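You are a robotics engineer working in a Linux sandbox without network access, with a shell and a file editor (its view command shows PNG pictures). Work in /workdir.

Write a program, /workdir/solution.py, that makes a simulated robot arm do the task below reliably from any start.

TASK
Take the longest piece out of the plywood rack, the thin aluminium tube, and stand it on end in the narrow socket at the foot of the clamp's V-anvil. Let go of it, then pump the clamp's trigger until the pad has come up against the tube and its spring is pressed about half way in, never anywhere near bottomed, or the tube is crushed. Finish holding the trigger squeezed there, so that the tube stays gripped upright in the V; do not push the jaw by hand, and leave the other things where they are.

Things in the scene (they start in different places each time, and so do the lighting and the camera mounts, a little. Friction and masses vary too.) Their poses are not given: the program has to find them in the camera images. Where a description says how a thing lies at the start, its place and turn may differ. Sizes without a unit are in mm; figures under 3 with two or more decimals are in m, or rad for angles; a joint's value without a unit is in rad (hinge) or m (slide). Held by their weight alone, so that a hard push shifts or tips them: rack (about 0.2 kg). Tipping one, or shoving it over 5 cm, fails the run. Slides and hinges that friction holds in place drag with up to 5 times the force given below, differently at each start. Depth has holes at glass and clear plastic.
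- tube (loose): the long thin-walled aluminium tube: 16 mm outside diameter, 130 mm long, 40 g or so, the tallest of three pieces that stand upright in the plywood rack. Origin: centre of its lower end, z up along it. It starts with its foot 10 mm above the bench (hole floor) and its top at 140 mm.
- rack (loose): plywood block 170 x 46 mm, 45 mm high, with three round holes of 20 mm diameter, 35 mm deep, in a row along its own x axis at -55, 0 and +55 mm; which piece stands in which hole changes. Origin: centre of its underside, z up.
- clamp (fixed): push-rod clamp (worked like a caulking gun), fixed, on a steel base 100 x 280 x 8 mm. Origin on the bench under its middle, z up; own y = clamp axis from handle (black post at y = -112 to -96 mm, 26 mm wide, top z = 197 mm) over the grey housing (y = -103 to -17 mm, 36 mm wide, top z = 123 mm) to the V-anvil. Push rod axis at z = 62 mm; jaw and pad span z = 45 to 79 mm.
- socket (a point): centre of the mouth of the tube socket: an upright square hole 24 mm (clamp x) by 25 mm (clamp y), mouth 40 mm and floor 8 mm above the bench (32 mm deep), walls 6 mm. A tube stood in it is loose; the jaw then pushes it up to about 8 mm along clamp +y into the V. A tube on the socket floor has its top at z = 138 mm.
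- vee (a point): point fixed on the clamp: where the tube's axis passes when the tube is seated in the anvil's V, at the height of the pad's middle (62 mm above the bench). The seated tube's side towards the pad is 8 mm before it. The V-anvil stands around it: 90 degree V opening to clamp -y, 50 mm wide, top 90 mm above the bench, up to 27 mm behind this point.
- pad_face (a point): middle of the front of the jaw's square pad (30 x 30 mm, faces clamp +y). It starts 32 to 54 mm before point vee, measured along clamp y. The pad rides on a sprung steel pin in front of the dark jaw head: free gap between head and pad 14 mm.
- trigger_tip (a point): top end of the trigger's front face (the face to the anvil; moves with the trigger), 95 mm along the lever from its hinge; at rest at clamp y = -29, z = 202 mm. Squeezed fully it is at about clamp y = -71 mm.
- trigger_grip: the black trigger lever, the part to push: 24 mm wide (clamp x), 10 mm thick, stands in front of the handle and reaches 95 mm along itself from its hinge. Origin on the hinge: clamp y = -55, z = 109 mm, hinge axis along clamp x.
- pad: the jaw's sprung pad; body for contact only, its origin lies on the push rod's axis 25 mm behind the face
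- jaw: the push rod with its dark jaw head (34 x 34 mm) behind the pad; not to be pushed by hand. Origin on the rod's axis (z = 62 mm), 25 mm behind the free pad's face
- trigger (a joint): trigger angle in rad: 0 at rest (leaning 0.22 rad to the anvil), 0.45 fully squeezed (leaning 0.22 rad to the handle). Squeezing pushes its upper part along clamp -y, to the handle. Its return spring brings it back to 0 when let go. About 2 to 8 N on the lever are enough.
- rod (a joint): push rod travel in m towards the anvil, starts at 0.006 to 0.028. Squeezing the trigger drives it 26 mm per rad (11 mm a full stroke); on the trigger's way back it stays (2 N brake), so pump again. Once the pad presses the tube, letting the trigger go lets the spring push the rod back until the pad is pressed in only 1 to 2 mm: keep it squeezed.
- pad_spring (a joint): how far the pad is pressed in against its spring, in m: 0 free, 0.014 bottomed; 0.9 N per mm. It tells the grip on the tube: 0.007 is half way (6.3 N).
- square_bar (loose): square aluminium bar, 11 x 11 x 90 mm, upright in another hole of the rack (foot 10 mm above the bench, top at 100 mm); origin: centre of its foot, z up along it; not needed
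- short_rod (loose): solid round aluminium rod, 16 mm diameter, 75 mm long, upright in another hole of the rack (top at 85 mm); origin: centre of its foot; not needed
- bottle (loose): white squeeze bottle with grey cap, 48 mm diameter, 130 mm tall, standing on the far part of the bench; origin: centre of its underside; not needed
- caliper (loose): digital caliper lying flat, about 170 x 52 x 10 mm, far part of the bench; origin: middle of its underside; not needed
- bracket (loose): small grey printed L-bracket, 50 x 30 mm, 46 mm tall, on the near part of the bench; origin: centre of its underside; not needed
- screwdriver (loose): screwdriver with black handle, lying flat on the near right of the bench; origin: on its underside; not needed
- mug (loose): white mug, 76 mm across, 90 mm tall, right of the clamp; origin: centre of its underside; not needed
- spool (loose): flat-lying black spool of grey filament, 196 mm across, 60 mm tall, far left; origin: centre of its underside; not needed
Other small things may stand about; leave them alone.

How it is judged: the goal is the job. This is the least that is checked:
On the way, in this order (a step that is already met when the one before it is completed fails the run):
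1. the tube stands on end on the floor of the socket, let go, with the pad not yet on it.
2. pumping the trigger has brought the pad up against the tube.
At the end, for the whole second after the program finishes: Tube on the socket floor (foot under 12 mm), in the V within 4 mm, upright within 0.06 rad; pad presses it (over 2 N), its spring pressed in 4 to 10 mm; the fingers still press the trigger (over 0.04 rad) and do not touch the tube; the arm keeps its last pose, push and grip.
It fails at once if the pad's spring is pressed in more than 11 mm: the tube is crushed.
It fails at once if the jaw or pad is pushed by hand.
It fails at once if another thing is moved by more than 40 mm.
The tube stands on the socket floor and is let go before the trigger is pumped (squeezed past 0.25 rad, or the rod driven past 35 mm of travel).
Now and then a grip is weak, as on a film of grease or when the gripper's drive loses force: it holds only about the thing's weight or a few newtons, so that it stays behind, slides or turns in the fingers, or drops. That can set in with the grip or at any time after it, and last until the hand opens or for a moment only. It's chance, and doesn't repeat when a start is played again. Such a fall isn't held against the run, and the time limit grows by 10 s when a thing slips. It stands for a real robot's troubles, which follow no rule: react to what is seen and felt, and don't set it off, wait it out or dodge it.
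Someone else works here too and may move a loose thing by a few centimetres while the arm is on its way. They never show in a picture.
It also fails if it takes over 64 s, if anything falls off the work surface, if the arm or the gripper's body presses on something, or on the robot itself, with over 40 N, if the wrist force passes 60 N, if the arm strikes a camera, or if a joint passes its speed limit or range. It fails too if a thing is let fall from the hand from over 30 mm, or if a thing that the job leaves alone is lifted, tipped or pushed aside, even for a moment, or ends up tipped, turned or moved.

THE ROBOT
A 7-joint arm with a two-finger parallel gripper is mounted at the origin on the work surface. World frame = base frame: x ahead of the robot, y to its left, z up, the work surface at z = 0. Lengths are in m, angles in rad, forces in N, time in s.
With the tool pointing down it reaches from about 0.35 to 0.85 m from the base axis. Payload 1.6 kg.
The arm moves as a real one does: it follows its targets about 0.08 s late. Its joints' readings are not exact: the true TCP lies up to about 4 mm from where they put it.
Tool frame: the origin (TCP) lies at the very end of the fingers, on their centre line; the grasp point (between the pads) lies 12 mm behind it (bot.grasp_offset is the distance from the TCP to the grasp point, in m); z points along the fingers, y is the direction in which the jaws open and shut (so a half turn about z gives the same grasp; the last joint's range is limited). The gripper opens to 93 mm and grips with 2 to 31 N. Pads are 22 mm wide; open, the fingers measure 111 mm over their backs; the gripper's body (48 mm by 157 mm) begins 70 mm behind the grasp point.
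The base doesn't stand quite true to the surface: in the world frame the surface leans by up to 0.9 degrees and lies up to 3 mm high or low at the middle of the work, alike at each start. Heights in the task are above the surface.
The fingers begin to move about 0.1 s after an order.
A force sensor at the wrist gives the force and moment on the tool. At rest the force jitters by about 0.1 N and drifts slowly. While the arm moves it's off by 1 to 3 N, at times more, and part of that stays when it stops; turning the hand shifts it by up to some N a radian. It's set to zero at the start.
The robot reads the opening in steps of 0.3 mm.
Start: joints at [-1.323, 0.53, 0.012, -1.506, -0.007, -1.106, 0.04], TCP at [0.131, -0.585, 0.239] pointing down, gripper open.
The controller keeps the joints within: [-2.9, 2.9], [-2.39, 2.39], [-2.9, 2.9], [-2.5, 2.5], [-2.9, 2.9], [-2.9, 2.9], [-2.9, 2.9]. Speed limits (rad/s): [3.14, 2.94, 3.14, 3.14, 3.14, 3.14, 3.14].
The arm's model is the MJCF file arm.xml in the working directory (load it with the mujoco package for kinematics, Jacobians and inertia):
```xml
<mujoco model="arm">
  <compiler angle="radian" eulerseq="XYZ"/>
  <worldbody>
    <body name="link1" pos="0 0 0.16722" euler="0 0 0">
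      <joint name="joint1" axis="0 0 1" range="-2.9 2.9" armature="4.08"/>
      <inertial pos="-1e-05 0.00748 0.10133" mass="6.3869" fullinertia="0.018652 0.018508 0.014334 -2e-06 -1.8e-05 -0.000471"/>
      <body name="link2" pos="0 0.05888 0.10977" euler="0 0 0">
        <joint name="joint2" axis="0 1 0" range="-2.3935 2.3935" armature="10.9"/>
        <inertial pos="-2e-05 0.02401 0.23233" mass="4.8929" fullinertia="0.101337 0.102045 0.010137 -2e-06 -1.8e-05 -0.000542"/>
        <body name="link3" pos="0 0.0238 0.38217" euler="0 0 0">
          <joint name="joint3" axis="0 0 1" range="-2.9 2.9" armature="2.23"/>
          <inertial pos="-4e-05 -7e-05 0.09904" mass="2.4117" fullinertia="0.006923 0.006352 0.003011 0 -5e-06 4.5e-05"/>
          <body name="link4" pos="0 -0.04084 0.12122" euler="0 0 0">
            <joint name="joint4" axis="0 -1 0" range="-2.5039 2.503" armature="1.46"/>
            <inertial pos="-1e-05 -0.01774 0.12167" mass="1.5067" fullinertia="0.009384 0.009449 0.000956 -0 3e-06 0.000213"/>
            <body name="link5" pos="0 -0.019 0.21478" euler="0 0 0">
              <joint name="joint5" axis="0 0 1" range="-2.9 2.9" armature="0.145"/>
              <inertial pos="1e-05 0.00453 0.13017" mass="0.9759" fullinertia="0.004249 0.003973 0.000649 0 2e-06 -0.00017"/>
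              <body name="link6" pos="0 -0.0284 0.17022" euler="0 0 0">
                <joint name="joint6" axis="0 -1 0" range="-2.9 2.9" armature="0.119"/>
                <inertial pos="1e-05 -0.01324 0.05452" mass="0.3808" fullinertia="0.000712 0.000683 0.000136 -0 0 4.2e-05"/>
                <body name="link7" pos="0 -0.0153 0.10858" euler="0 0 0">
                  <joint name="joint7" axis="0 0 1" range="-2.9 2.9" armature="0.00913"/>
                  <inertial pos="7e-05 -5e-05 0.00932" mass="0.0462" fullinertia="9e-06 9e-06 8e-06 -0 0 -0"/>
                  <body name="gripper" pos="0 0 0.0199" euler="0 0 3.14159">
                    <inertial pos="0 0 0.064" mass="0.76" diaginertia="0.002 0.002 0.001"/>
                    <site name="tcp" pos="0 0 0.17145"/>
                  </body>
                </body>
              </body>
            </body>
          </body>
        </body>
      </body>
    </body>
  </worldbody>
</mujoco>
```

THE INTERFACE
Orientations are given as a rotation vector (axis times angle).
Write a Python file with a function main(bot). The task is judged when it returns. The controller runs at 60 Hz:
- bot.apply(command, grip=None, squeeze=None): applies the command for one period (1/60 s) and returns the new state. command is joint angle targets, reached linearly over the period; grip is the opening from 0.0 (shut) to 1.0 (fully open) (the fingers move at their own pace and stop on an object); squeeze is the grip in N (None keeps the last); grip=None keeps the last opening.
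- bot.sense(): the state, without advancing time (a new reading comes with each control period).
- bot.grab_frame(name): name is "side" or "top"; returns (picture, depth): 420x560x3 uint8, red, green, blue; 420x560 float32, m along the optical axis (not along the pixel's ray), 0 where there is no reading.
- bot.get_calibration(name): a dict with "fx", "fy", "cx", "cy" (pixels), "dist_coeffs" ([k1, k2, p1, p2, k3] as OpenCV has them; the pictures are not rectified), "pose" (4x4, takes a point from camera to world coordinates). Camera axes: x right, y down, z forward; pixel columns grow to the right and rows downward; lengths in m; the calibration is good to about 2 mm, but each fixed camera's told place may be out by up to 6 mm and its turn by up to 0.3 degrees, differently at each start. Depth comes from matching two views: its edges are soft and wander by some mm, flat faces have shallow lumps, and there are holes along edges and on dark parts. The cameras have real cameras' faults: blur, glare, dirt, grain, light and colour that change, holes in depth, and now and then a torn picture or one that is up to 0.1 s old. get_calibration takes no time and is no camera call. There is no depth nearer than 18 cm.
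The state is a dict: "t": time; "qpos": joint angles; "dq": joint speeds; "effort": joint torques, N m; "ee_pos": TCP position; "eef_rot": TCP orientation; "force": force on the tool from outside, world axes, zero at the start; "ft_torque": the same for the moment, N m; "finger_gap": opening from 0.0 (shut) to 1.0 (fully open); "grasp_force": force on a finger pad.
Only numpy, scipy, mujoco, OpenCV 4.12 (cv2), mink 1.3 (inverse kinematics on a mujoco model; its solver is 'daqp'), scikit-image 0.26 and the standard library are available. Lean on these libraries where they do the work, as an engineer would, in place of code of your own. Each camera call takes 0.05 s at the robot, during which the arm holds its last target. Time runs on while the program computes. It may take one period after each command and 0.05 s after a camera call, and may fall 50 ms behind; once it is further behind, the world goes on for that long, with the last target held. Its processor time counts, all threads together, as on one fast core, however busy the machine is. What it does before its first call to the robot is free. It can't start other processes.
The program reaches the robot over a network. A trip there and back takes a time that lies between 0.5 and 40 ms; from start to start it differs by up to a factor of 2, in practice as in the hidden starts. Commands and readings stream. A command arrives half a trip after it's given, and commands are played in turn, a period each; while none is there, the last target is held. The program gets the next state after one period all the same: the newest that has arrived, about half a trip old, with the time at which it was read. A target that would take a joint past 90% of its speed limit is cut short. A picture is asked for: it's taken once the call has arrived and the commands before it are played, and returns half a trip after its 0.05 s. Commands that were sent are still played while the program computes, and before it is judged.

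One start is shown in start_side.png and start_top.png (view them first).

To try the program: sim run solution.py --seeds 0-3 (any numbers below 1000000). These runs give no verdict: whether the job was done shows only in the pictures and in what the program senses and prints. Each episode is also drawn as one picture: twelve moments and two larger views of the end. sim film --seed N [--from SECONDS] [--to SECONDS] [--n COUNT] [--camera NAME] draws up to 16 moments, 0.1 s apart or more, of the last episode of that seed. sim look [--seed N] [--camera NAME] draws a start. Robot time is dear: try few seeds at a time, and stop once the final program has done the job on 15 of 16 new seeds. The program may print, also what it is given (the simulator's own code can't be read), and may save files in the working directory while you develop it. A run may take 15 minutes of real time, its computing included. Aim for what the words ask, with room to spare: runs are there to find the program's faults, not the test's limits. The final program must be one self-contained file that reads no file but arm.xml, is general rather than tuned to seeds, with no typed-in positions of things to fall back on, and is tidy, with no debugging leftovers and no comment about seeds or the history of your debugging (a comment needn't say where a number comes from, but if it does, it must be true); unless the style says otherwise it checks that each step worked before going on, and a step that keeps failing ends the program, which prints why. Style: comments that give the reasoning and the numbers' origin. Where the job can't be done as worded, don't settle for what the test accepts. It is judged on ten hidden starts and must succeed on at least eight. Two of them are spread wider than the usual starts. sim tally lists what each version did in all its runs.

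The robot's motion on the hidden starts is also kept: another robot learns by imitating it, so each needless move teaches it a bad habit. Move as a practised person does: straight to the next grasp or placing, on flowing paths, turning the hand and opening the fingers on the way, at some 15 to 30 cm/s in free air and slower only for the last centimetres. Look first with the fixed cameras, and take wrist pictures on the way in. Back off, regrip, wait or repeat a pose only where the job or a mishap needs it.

View /workdir/start_side.png

View /workdir/start_top.png

```bash
cd /workdir; ls -la; sim --help; sim run --help; sim look --help; sim film --help; nproc
```

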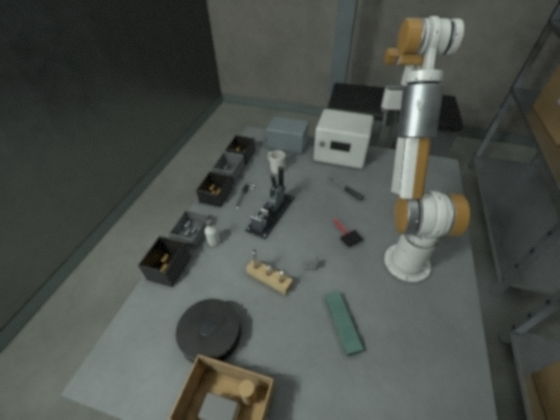

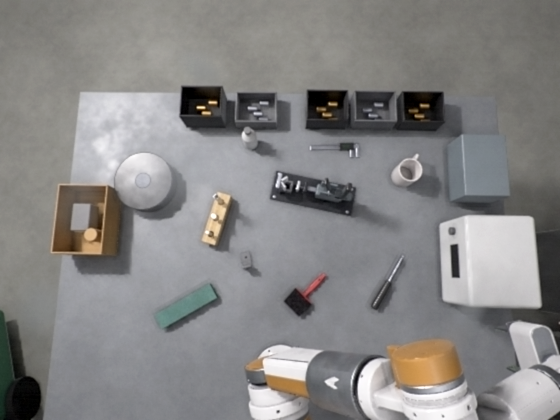

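```text
total 532
drwxr-xr-x  3 agent agent   4096 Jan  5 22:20 .
drwxr-xr-x 23 root  root    4096 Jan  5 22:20 ..
-rw-r--r--  1 agent agent   2404 Jan  1  1970 arm.xml
drwxr-xr-x  2 agent agent   4096 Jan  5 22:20 pics
-rw-r--r--  1 agent agent 259099 Jan  1  1970 start_side.png
-rw-r--r--  1 agent agent 262987 Jan  1  1970 start_top.png
usage: sim [-h] {run,look,film,tally} ...

positional arguments:
  {run,look,film,tally}

options:
  -h, --help            show this help message and exit
usage: sim run [-h] [--seeds SEEDS] [--film] program

positional arguments:
  program

options:
  -h, --help     show this help message and exit
  --seeds SEEDS
  --film
usage: sim look [-h] [--seed SEED] [--camera CAMERA]

options:
  -h, --help       show this help message and exit
  --seed SEED
  --camera CAMERA
usage: sim film [-h] [--seed SEED] [--from START] [--to STOP] [--n N]
                [--camera CAMERA]

options:
  -h, --help       show this help message and exit
  --seed SEED
  --from START
  --to STOP
  --n N
  --camera CAMERA
4
```

```bash
cd /workdir; mkdir -p data; cat > grab.py <<'E'
import numpy as np, pickle, time, os
def main(bot):
    d={'s':bot.sense(),'go':bot.grasp_offset}
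    for n in ('top','side'):
        d[n+'_cal']=bot.get_calibration(n)
        d[n]=[bot.grab_frame(n) for _ in range(6)]
    key='%.5f'%d['top_cal']['pose'][0][3]
    print(key,d['s'],d['top_cal'],d['side_cal'],bot.sense()['t'],d['go'])
    pickle.dump(d,open('/workdir/data/g_%s.pkl'%key,'wb'))
E
time sim run grab.py --seeds 0-5; ls data pics
```

```text
seed 0: ran (2.07 s)
  peaks (forces smoothed over 0.04 s; joint_speed as a share of its limit): {'wrist_N': 0.02, 'joint_speed': 0.0}
  printed:
    0.31702 {'t': 0.0, 'qpos': array([-1.32279617,  0.53067948,  0.01187353, -1.50616604, -0.00657923,
           -1.10612747,  0.04040207]), 'dq': array([-2.80112284e-03, -9.06452824e-04, -1.79103856e-03, -6.54361083e-05,
            9.73384473e-04,  3.78300395e-03,  5.53165097e-04]), 'effort': array([-2.22098437e-01, -2.92627876e+01, -1.27136249e+00,  8.60955476e+00,
           -4.27918681e-01,  1.09641002e-02,  5.65102931e-02]), 'ee_pos': array([ 0.13139281, -0.58512845,  0.23786033]), 'eef_rot': array([-2.45195843e+00,  1.96261130e+00,  1.57264152e-03]), 'force': array([0., 0., 0.]), 'ft_torque': array([-0.00376118, -0.00243287, -0.00565742]), 'grasp_force': 0.0, 'finger_gap': 1.0013194593434884} {'fx': 381.5233333333333, 'fy': 381.5233333333333, 'cx': 279.5, 'cy': 209.5, 'dist_coeffs': array([-0.05,  0.06,  0.  ,  0.  ,  0.  ]), 'pose': array([[ 0.01094794, -0.98558224,  0.16884253,  0.31702364],
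           [-0.99993516, -0.01026139,  0.00493823, -0.00354053],
           [-0.00313447, -0.16888564, -0.98563067,  1.27599061],
           [ 0.        ,  0.        ,  0.        ,  1.        ]])} {'fx': 304.71000000000004, 'fy': 304.71000000000004, 'cx': 283.5833333333333, 'cy': 213.18666666666667, 'dist_coeffs': array([0., 0., 0., 0., 0.]), 'pose': array([[-0.95074538, -0.22439196,  0.21384916,  0.26592403],
           [-0.30987071,  0.70574111, -0.63711037,  0.74139298],
           [-0.0079597 , -0.67199534, -0.7405126 ,  0.99492871],
           [ 0.        ,  0.        ,  0.        ,  1.        ]])} 0.7667 0.0115
seed 1: ran (2.15 s)
  peaks (forces smoothed over 0.04 s; joint_speed as a share of its limit): {'wrist_N': 0.02, 'joint_speed': 0.0}
  printed:
    0.31646 {'t': 0.0, 'qpos': array([-1.32279473,  0.5306808 ,  0.01187153, -1.50616746, -0.00657883,
           -1.10612368,  0.04039924]), 'dq': array([-2.43811444e-03,  1.54585305e-05,  2.94511102e-03,  2.08210377e-03,
            1.28499333e-03,  1.89870697e-03,  1.26436471e-03]), 'effort': array([ -0.2138504 , -29.20141442,  -1.24185816,   8.68261269,
            -0.37324822,   0.03453571,   0.05554935]), 'ee_pos': array([ 0.13139278, -0.58512872,  0.23785914]), 'eef_rot': array([-2.45196163e+00,  1.96260910e+00,  1.57191232e-03]), 'force': array([0., 0., 0.]), 'ft_torque': array([ 0.0055828 , -0.01277318,  0.00377908]), 'grasp_force': 0.0, 'finger_gap': 1.0013194593434884} {'fx': 381.5233333333333, 'fy': 381.5233333333333, 'cx': 279.5, 'cy': 209.5, 'dist_coeffs': array([-0.05,  0.06,  0.  ,  0.  ,  0.  ]), 'pose': array([[ 0.01404787, -0.98465938,  0.17392115,  0.31646002],
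           [-0.99963524, -0.01784249, -0.02027371,  0.01720133],
           [ 0.02306588, -0.17357291, -0.98455087,  1.25795124],
           [ 0.        ,  0.        ,  0.        ,  1.        ]])} {'fx': 304.71000000000004, 'fy': 304.71000000000004, 'cx': 283.5833333333333, 'cy': 213.18666666666667, 'dist_coeffs': array([0., 0., 0., 0., 0.]), 'pose': array([[-0.96138636, -0.19957531,  0.18948868,  0.28241984],
           [-0.27512808,  0.71298626, -0.64494584,  0.73884292],
           [-0.00638756, -0.67217579, -0.74036403,  0.99081197],
           [ 0.        ,  0.        ,  0.        ,  1.        ]])} 0.8417 0.0115
seed 2: ran (2.23 s, 0.06 s of it while the program computed)
  peaks (forces smoothed over 0.04 s; joint_speed as a share of its limit): {'wrist_N': 0.02, 'joint_speed': 0.0}
  printed:
    0.31427 {'t': 0.0, 'qpos': array([-1.32279281,  0.53068085,  0.01187245, -1.50616617, -0.00658039,
           -1.10612253,  0.0404002 ]), 'dq': array([ 0.00122877,  0.00100591,  0.00175253, -0.0018752 ,  0.00097855,
            0.00063206,  0.00049701]), 'effort': array([-2.23205633e-01, -2.92577480e+01, -1.33358525e+00,  8.60888533e+00,
           -4.11104839e-01,  1.51294118e-02, -9.87452295e-03]), 'ee_pos': array([ 0.13139425, -0.58512948,  0.23785957]), 'eef_rot': array([-2.45196574e+00,  1.96260744e+00,  1.56974657e-03]), 'force': array([0., 0., 0.]), 'ft_torque': array([ 0.00140601,  0.00733524, -0.00399504]), 'grasp_force': 0.0, 'finger_gap': 1.0013194593434884} {'fx': 381.5233333333333, 'fy': 381.5233333333333, 'cx': 279.5, 'cy': 209.5, 'dist_coeffs': array([-0.05,  0.06,  0.  ,  0.  ,  0.  ]), 'pose': array([[ 0.00246763, -0.98576411,  0.16811614,  0.31427391],
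           [-0.99940581,  0.00334869,  0.03430479, -0.01146168],
           [-0.0343794 , -0.1681009 , -0.98517011,  1.25908362],
           [ 0.        ,  0.        ,  0.        ,  1.        ]])} {'fx': 304.71000000000004, 'fy': 304.71000000000004, 'cx': 283.5833333333333, 'cy': 213.18666666666667, 'dist_coeffs': array([0., 0., 0., 0., 0.]), 'pose': array([[-0.94594326, -0.24250656,  0.21536461,  0.26738454],
           [-0.32428665,  0.69606939, -0.6405666 ,  0.74972341],
           [ 0.00543289, -0.67577953, -0.73708379,  0.99891023],
           [ 0.        ,  0.        ,  0.        ,  1.        ]])} 0.8667 0.0115
seed 3: ran (2.15 s)
  peaks (forces smoothed over 0.04 s; joint_speed as a share of its limit): {'wrist_N': 0.02, 'joint_speed': 0.0}
  printed:
    0.34304 {'t': 0.0, 'qpos': array([-1.3227942 ,  0.53068059,  0.01187102, -1.50616633, -0.0065769 ,
           -1.10612443,  0.04040065]), 'dq': array([-6.70219329e-05,  1.49584914e-03, -2.25031259e-04, -1.29721271e-03,
           -2.24136774e-04, -1.49602836e-03,  1.73282905e-04]), 'effort': array([ -0.16089584, -29.23153957,  -1.30154298,   8.55283609,
            -0.41270043,   0.05075196,   0.0683582 ]), 'ee_pos': array([ 0.13139338, -0.58512881,  0.2378596 ]), 'eef_rot': array([-2.45195884e+00,  1.96261125e+00,  1.56981970e-03]), 'force': array([0., 0., 0.]), 'ft_torque': array([-0.00371559, -0.00516535, -0.00789871]), 'grasp_force': 0.0, 'finger_gap': 1.0013194593434884} {'fx': 381.5233333333333, 'fy': 381.5233333333333, 'cx': 279.5, 'cy': 209.5, 'dist_coeffs': array([-0.05,  0.06,  0.  ,  0.  ,  0.  ]), 'pose': array([[ 0.01486493, -0.99161771,  0.12834858,  0.34303896],
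           [-0.999858  , -0.01372241,  0.00978141, -0.01509699],
           [-0.00793817, -0.12847576, -0.99168088,  1.2921031 ],
           [ 0.        ,  0.        ,  0.        ,  1.        ]])} {'fx': 304.71000000000004, 'fy': 304.71000000000004, 'cx': 283.5833333333333, 'cy': 213.18666666666667, 'dist_coeffs': array([0., 0., 0., 0., 0.]), 'pose': array([[-0.95502711, -0.22460965,  0.19358128,  0.28337151],
           [-0.29649619,  0.71536258, -0.63272932,  0.75192656],
           [ 0.0036363 , -0.66166977, -0.74978657,  0.98783728],
           [ 0.        ,  0.        ,  0.        ,  1.        ]])} 0.8417 0.0115
seed 4: ran (2.07 s)
  peaks (forces smoothed over 0.04 s; joint_speed as a share of its limit): {'wrist_N': 0.02, 'joint_speed': 0.0}
  printed:
    0.33305 {'t': 0.0, 'qpos': array([-1.3227944 ,  0.53068086,  0.01187204, -1.50616518, -0.00657853,
           -1.10612453,  0.04039754]), 'dq': array([-0.00103644, -0.00098073, -0.0008748 ,  0.00052003,  0.00072795,
           -0.00048286,  0.00016685]), 'effort': array([-2.01180795e-01, -2.93074177e+01, -1.32397074e+00,  8.62014046e+00,
           -4.40619859e-01,  9.59259768e-02, -2.47421722e-02]), 'ee_pos': array([ 0.13139353, -0.58512942,  0.23785985]), 'eef_rot': array([-2.45196423e+00,  1.96260647e+00,  1.56969271e-03]), 'force': array([0., 0., 0.]), 'ft_torque': array([ 0.01467121, -0.01053747,  0.0157552 ]), 'grasp_force': 0.0, 'finger_gap': 1.0013194593434884} {'fx': 381.5233333333333, 'fy': 381.5233333333333, 'cx': 279.5, 'cy': 209.5, 'dist_coeffs': array([-0.05,  0.06,  0.  ,  0.  ,  0.  ]), 'pose': array([[-0.02701383, -0.98530857,  0.16863354,  0.33304862],
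           [-0.99960042,  0.02803022,  0.00364921, -0.01206078],
           [-0.00832243, -0.16846757, -0.98567206,  1.28170065],
           [ 0.        ,  0.        ,  0.        ,  1.        ]])} {'fx': 304.71000000000004, 'fy': 304.71000000000004, 'cx': 283.5833333333333, 'cy': 213.18666666666667, 'dist_coeffs': array([0., 0., 0., 0., 0.]), 'pose': array([[-0.94595504, -0.22946119,  0.22916507,  0.25896521],
           [-0.32395734,  0.700992  , -0.63534389,  0.75033198],
           [-0.01485612, -0.67524646, -0.73744255,  0.98885905],
           [ 0.        ,  0.        ,  0.        ,  1.        ]])} 0.7583 0.0115
seed 5: ran (2.18 s)
  peaks (forces smoothed over 0.04 s; joint_speed as a share of its limit): {'wrist_N': 0.02, 'joint_speed': 0.0}
  printed:
    0.32017 {'t': 0.0, 'qpos': array([-1.32279409,  0.53067934,  0.01187167, -1.50616852, -0.00657826,
           -1.10612633,  0.0403971 ]), 'dq': array([-0.00153629, -0.00207885,  0.00101974, -0.00010413,  0.00087008,
           -0.0031165 , -0.00127243]), 'effort': array([-1.75582188e-01, -2.93223242e+01, -1.26772123e+00,  8.52458637e+00,
           -4.51694798e-01, -1.12522189e-04,  8.15557669e-02]), 'ee_pos': array([ 0.13139306, -0.58512738,  0.23785962]), 'eef_rot': array([-2.45196284e+00,  1.96260472e+00,  1.57422688e-03]), 'force': array([0., 0., 0.]), 'ft_torque': array([-0.00123988,  0.00331878,  0.00532004]), 'grasp_force': 0.0, 'finger_gap': 1.0013194593434884} {'fx': 381.5233333333333, 'fy': 381.5233333333333, 'cx': 279.5, 'cy': 209.5, 'dist_coeffs': array([-0.05,  0.06,  0.  ,  0.  ,  0.  ]), 'pose': array([[-0.00689852, -0.98715905,  0.15959143,  0.32016581],
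           [-0.99997413,  0.00648468, -0.00311382, -0.0038606 ],
           [ 0.00203893, -0.15960878, -0.98717824,  1.28936039],
           [ 0.        ,  0.        ,  0.        ,  1.        ]])} {'fx': 304.71000000000004, 'fy': 304.71000000000004, 'cx': 283.5833333333333, 'cy': 213.18666666666667, 'dist_coeffs': array([0., 0., 0., 0., 0.]), 'pose': array([[-0.96034796, -0.19709638,  0.19719233,  0.27228833],
           [-0.27819831,  0.72403255, -0.63117554,  0.73833119],
           [-0.01837125, -0.66100672, -0.75015506,  1.00905434],
           [ 0.        ,  0.        ,  0.        ,  1.        ]])} 0.8667 0.0115
6 run
data:
g_0.31427.pkl
g_0.31646.pkl
g_0.31702.pkl
g_0.32017.pkl
g_0.33305.pkl
g_0.34304.pkl

pics:

real	0m24.653s
user	0m0.051s
sys	0m0.005s
```

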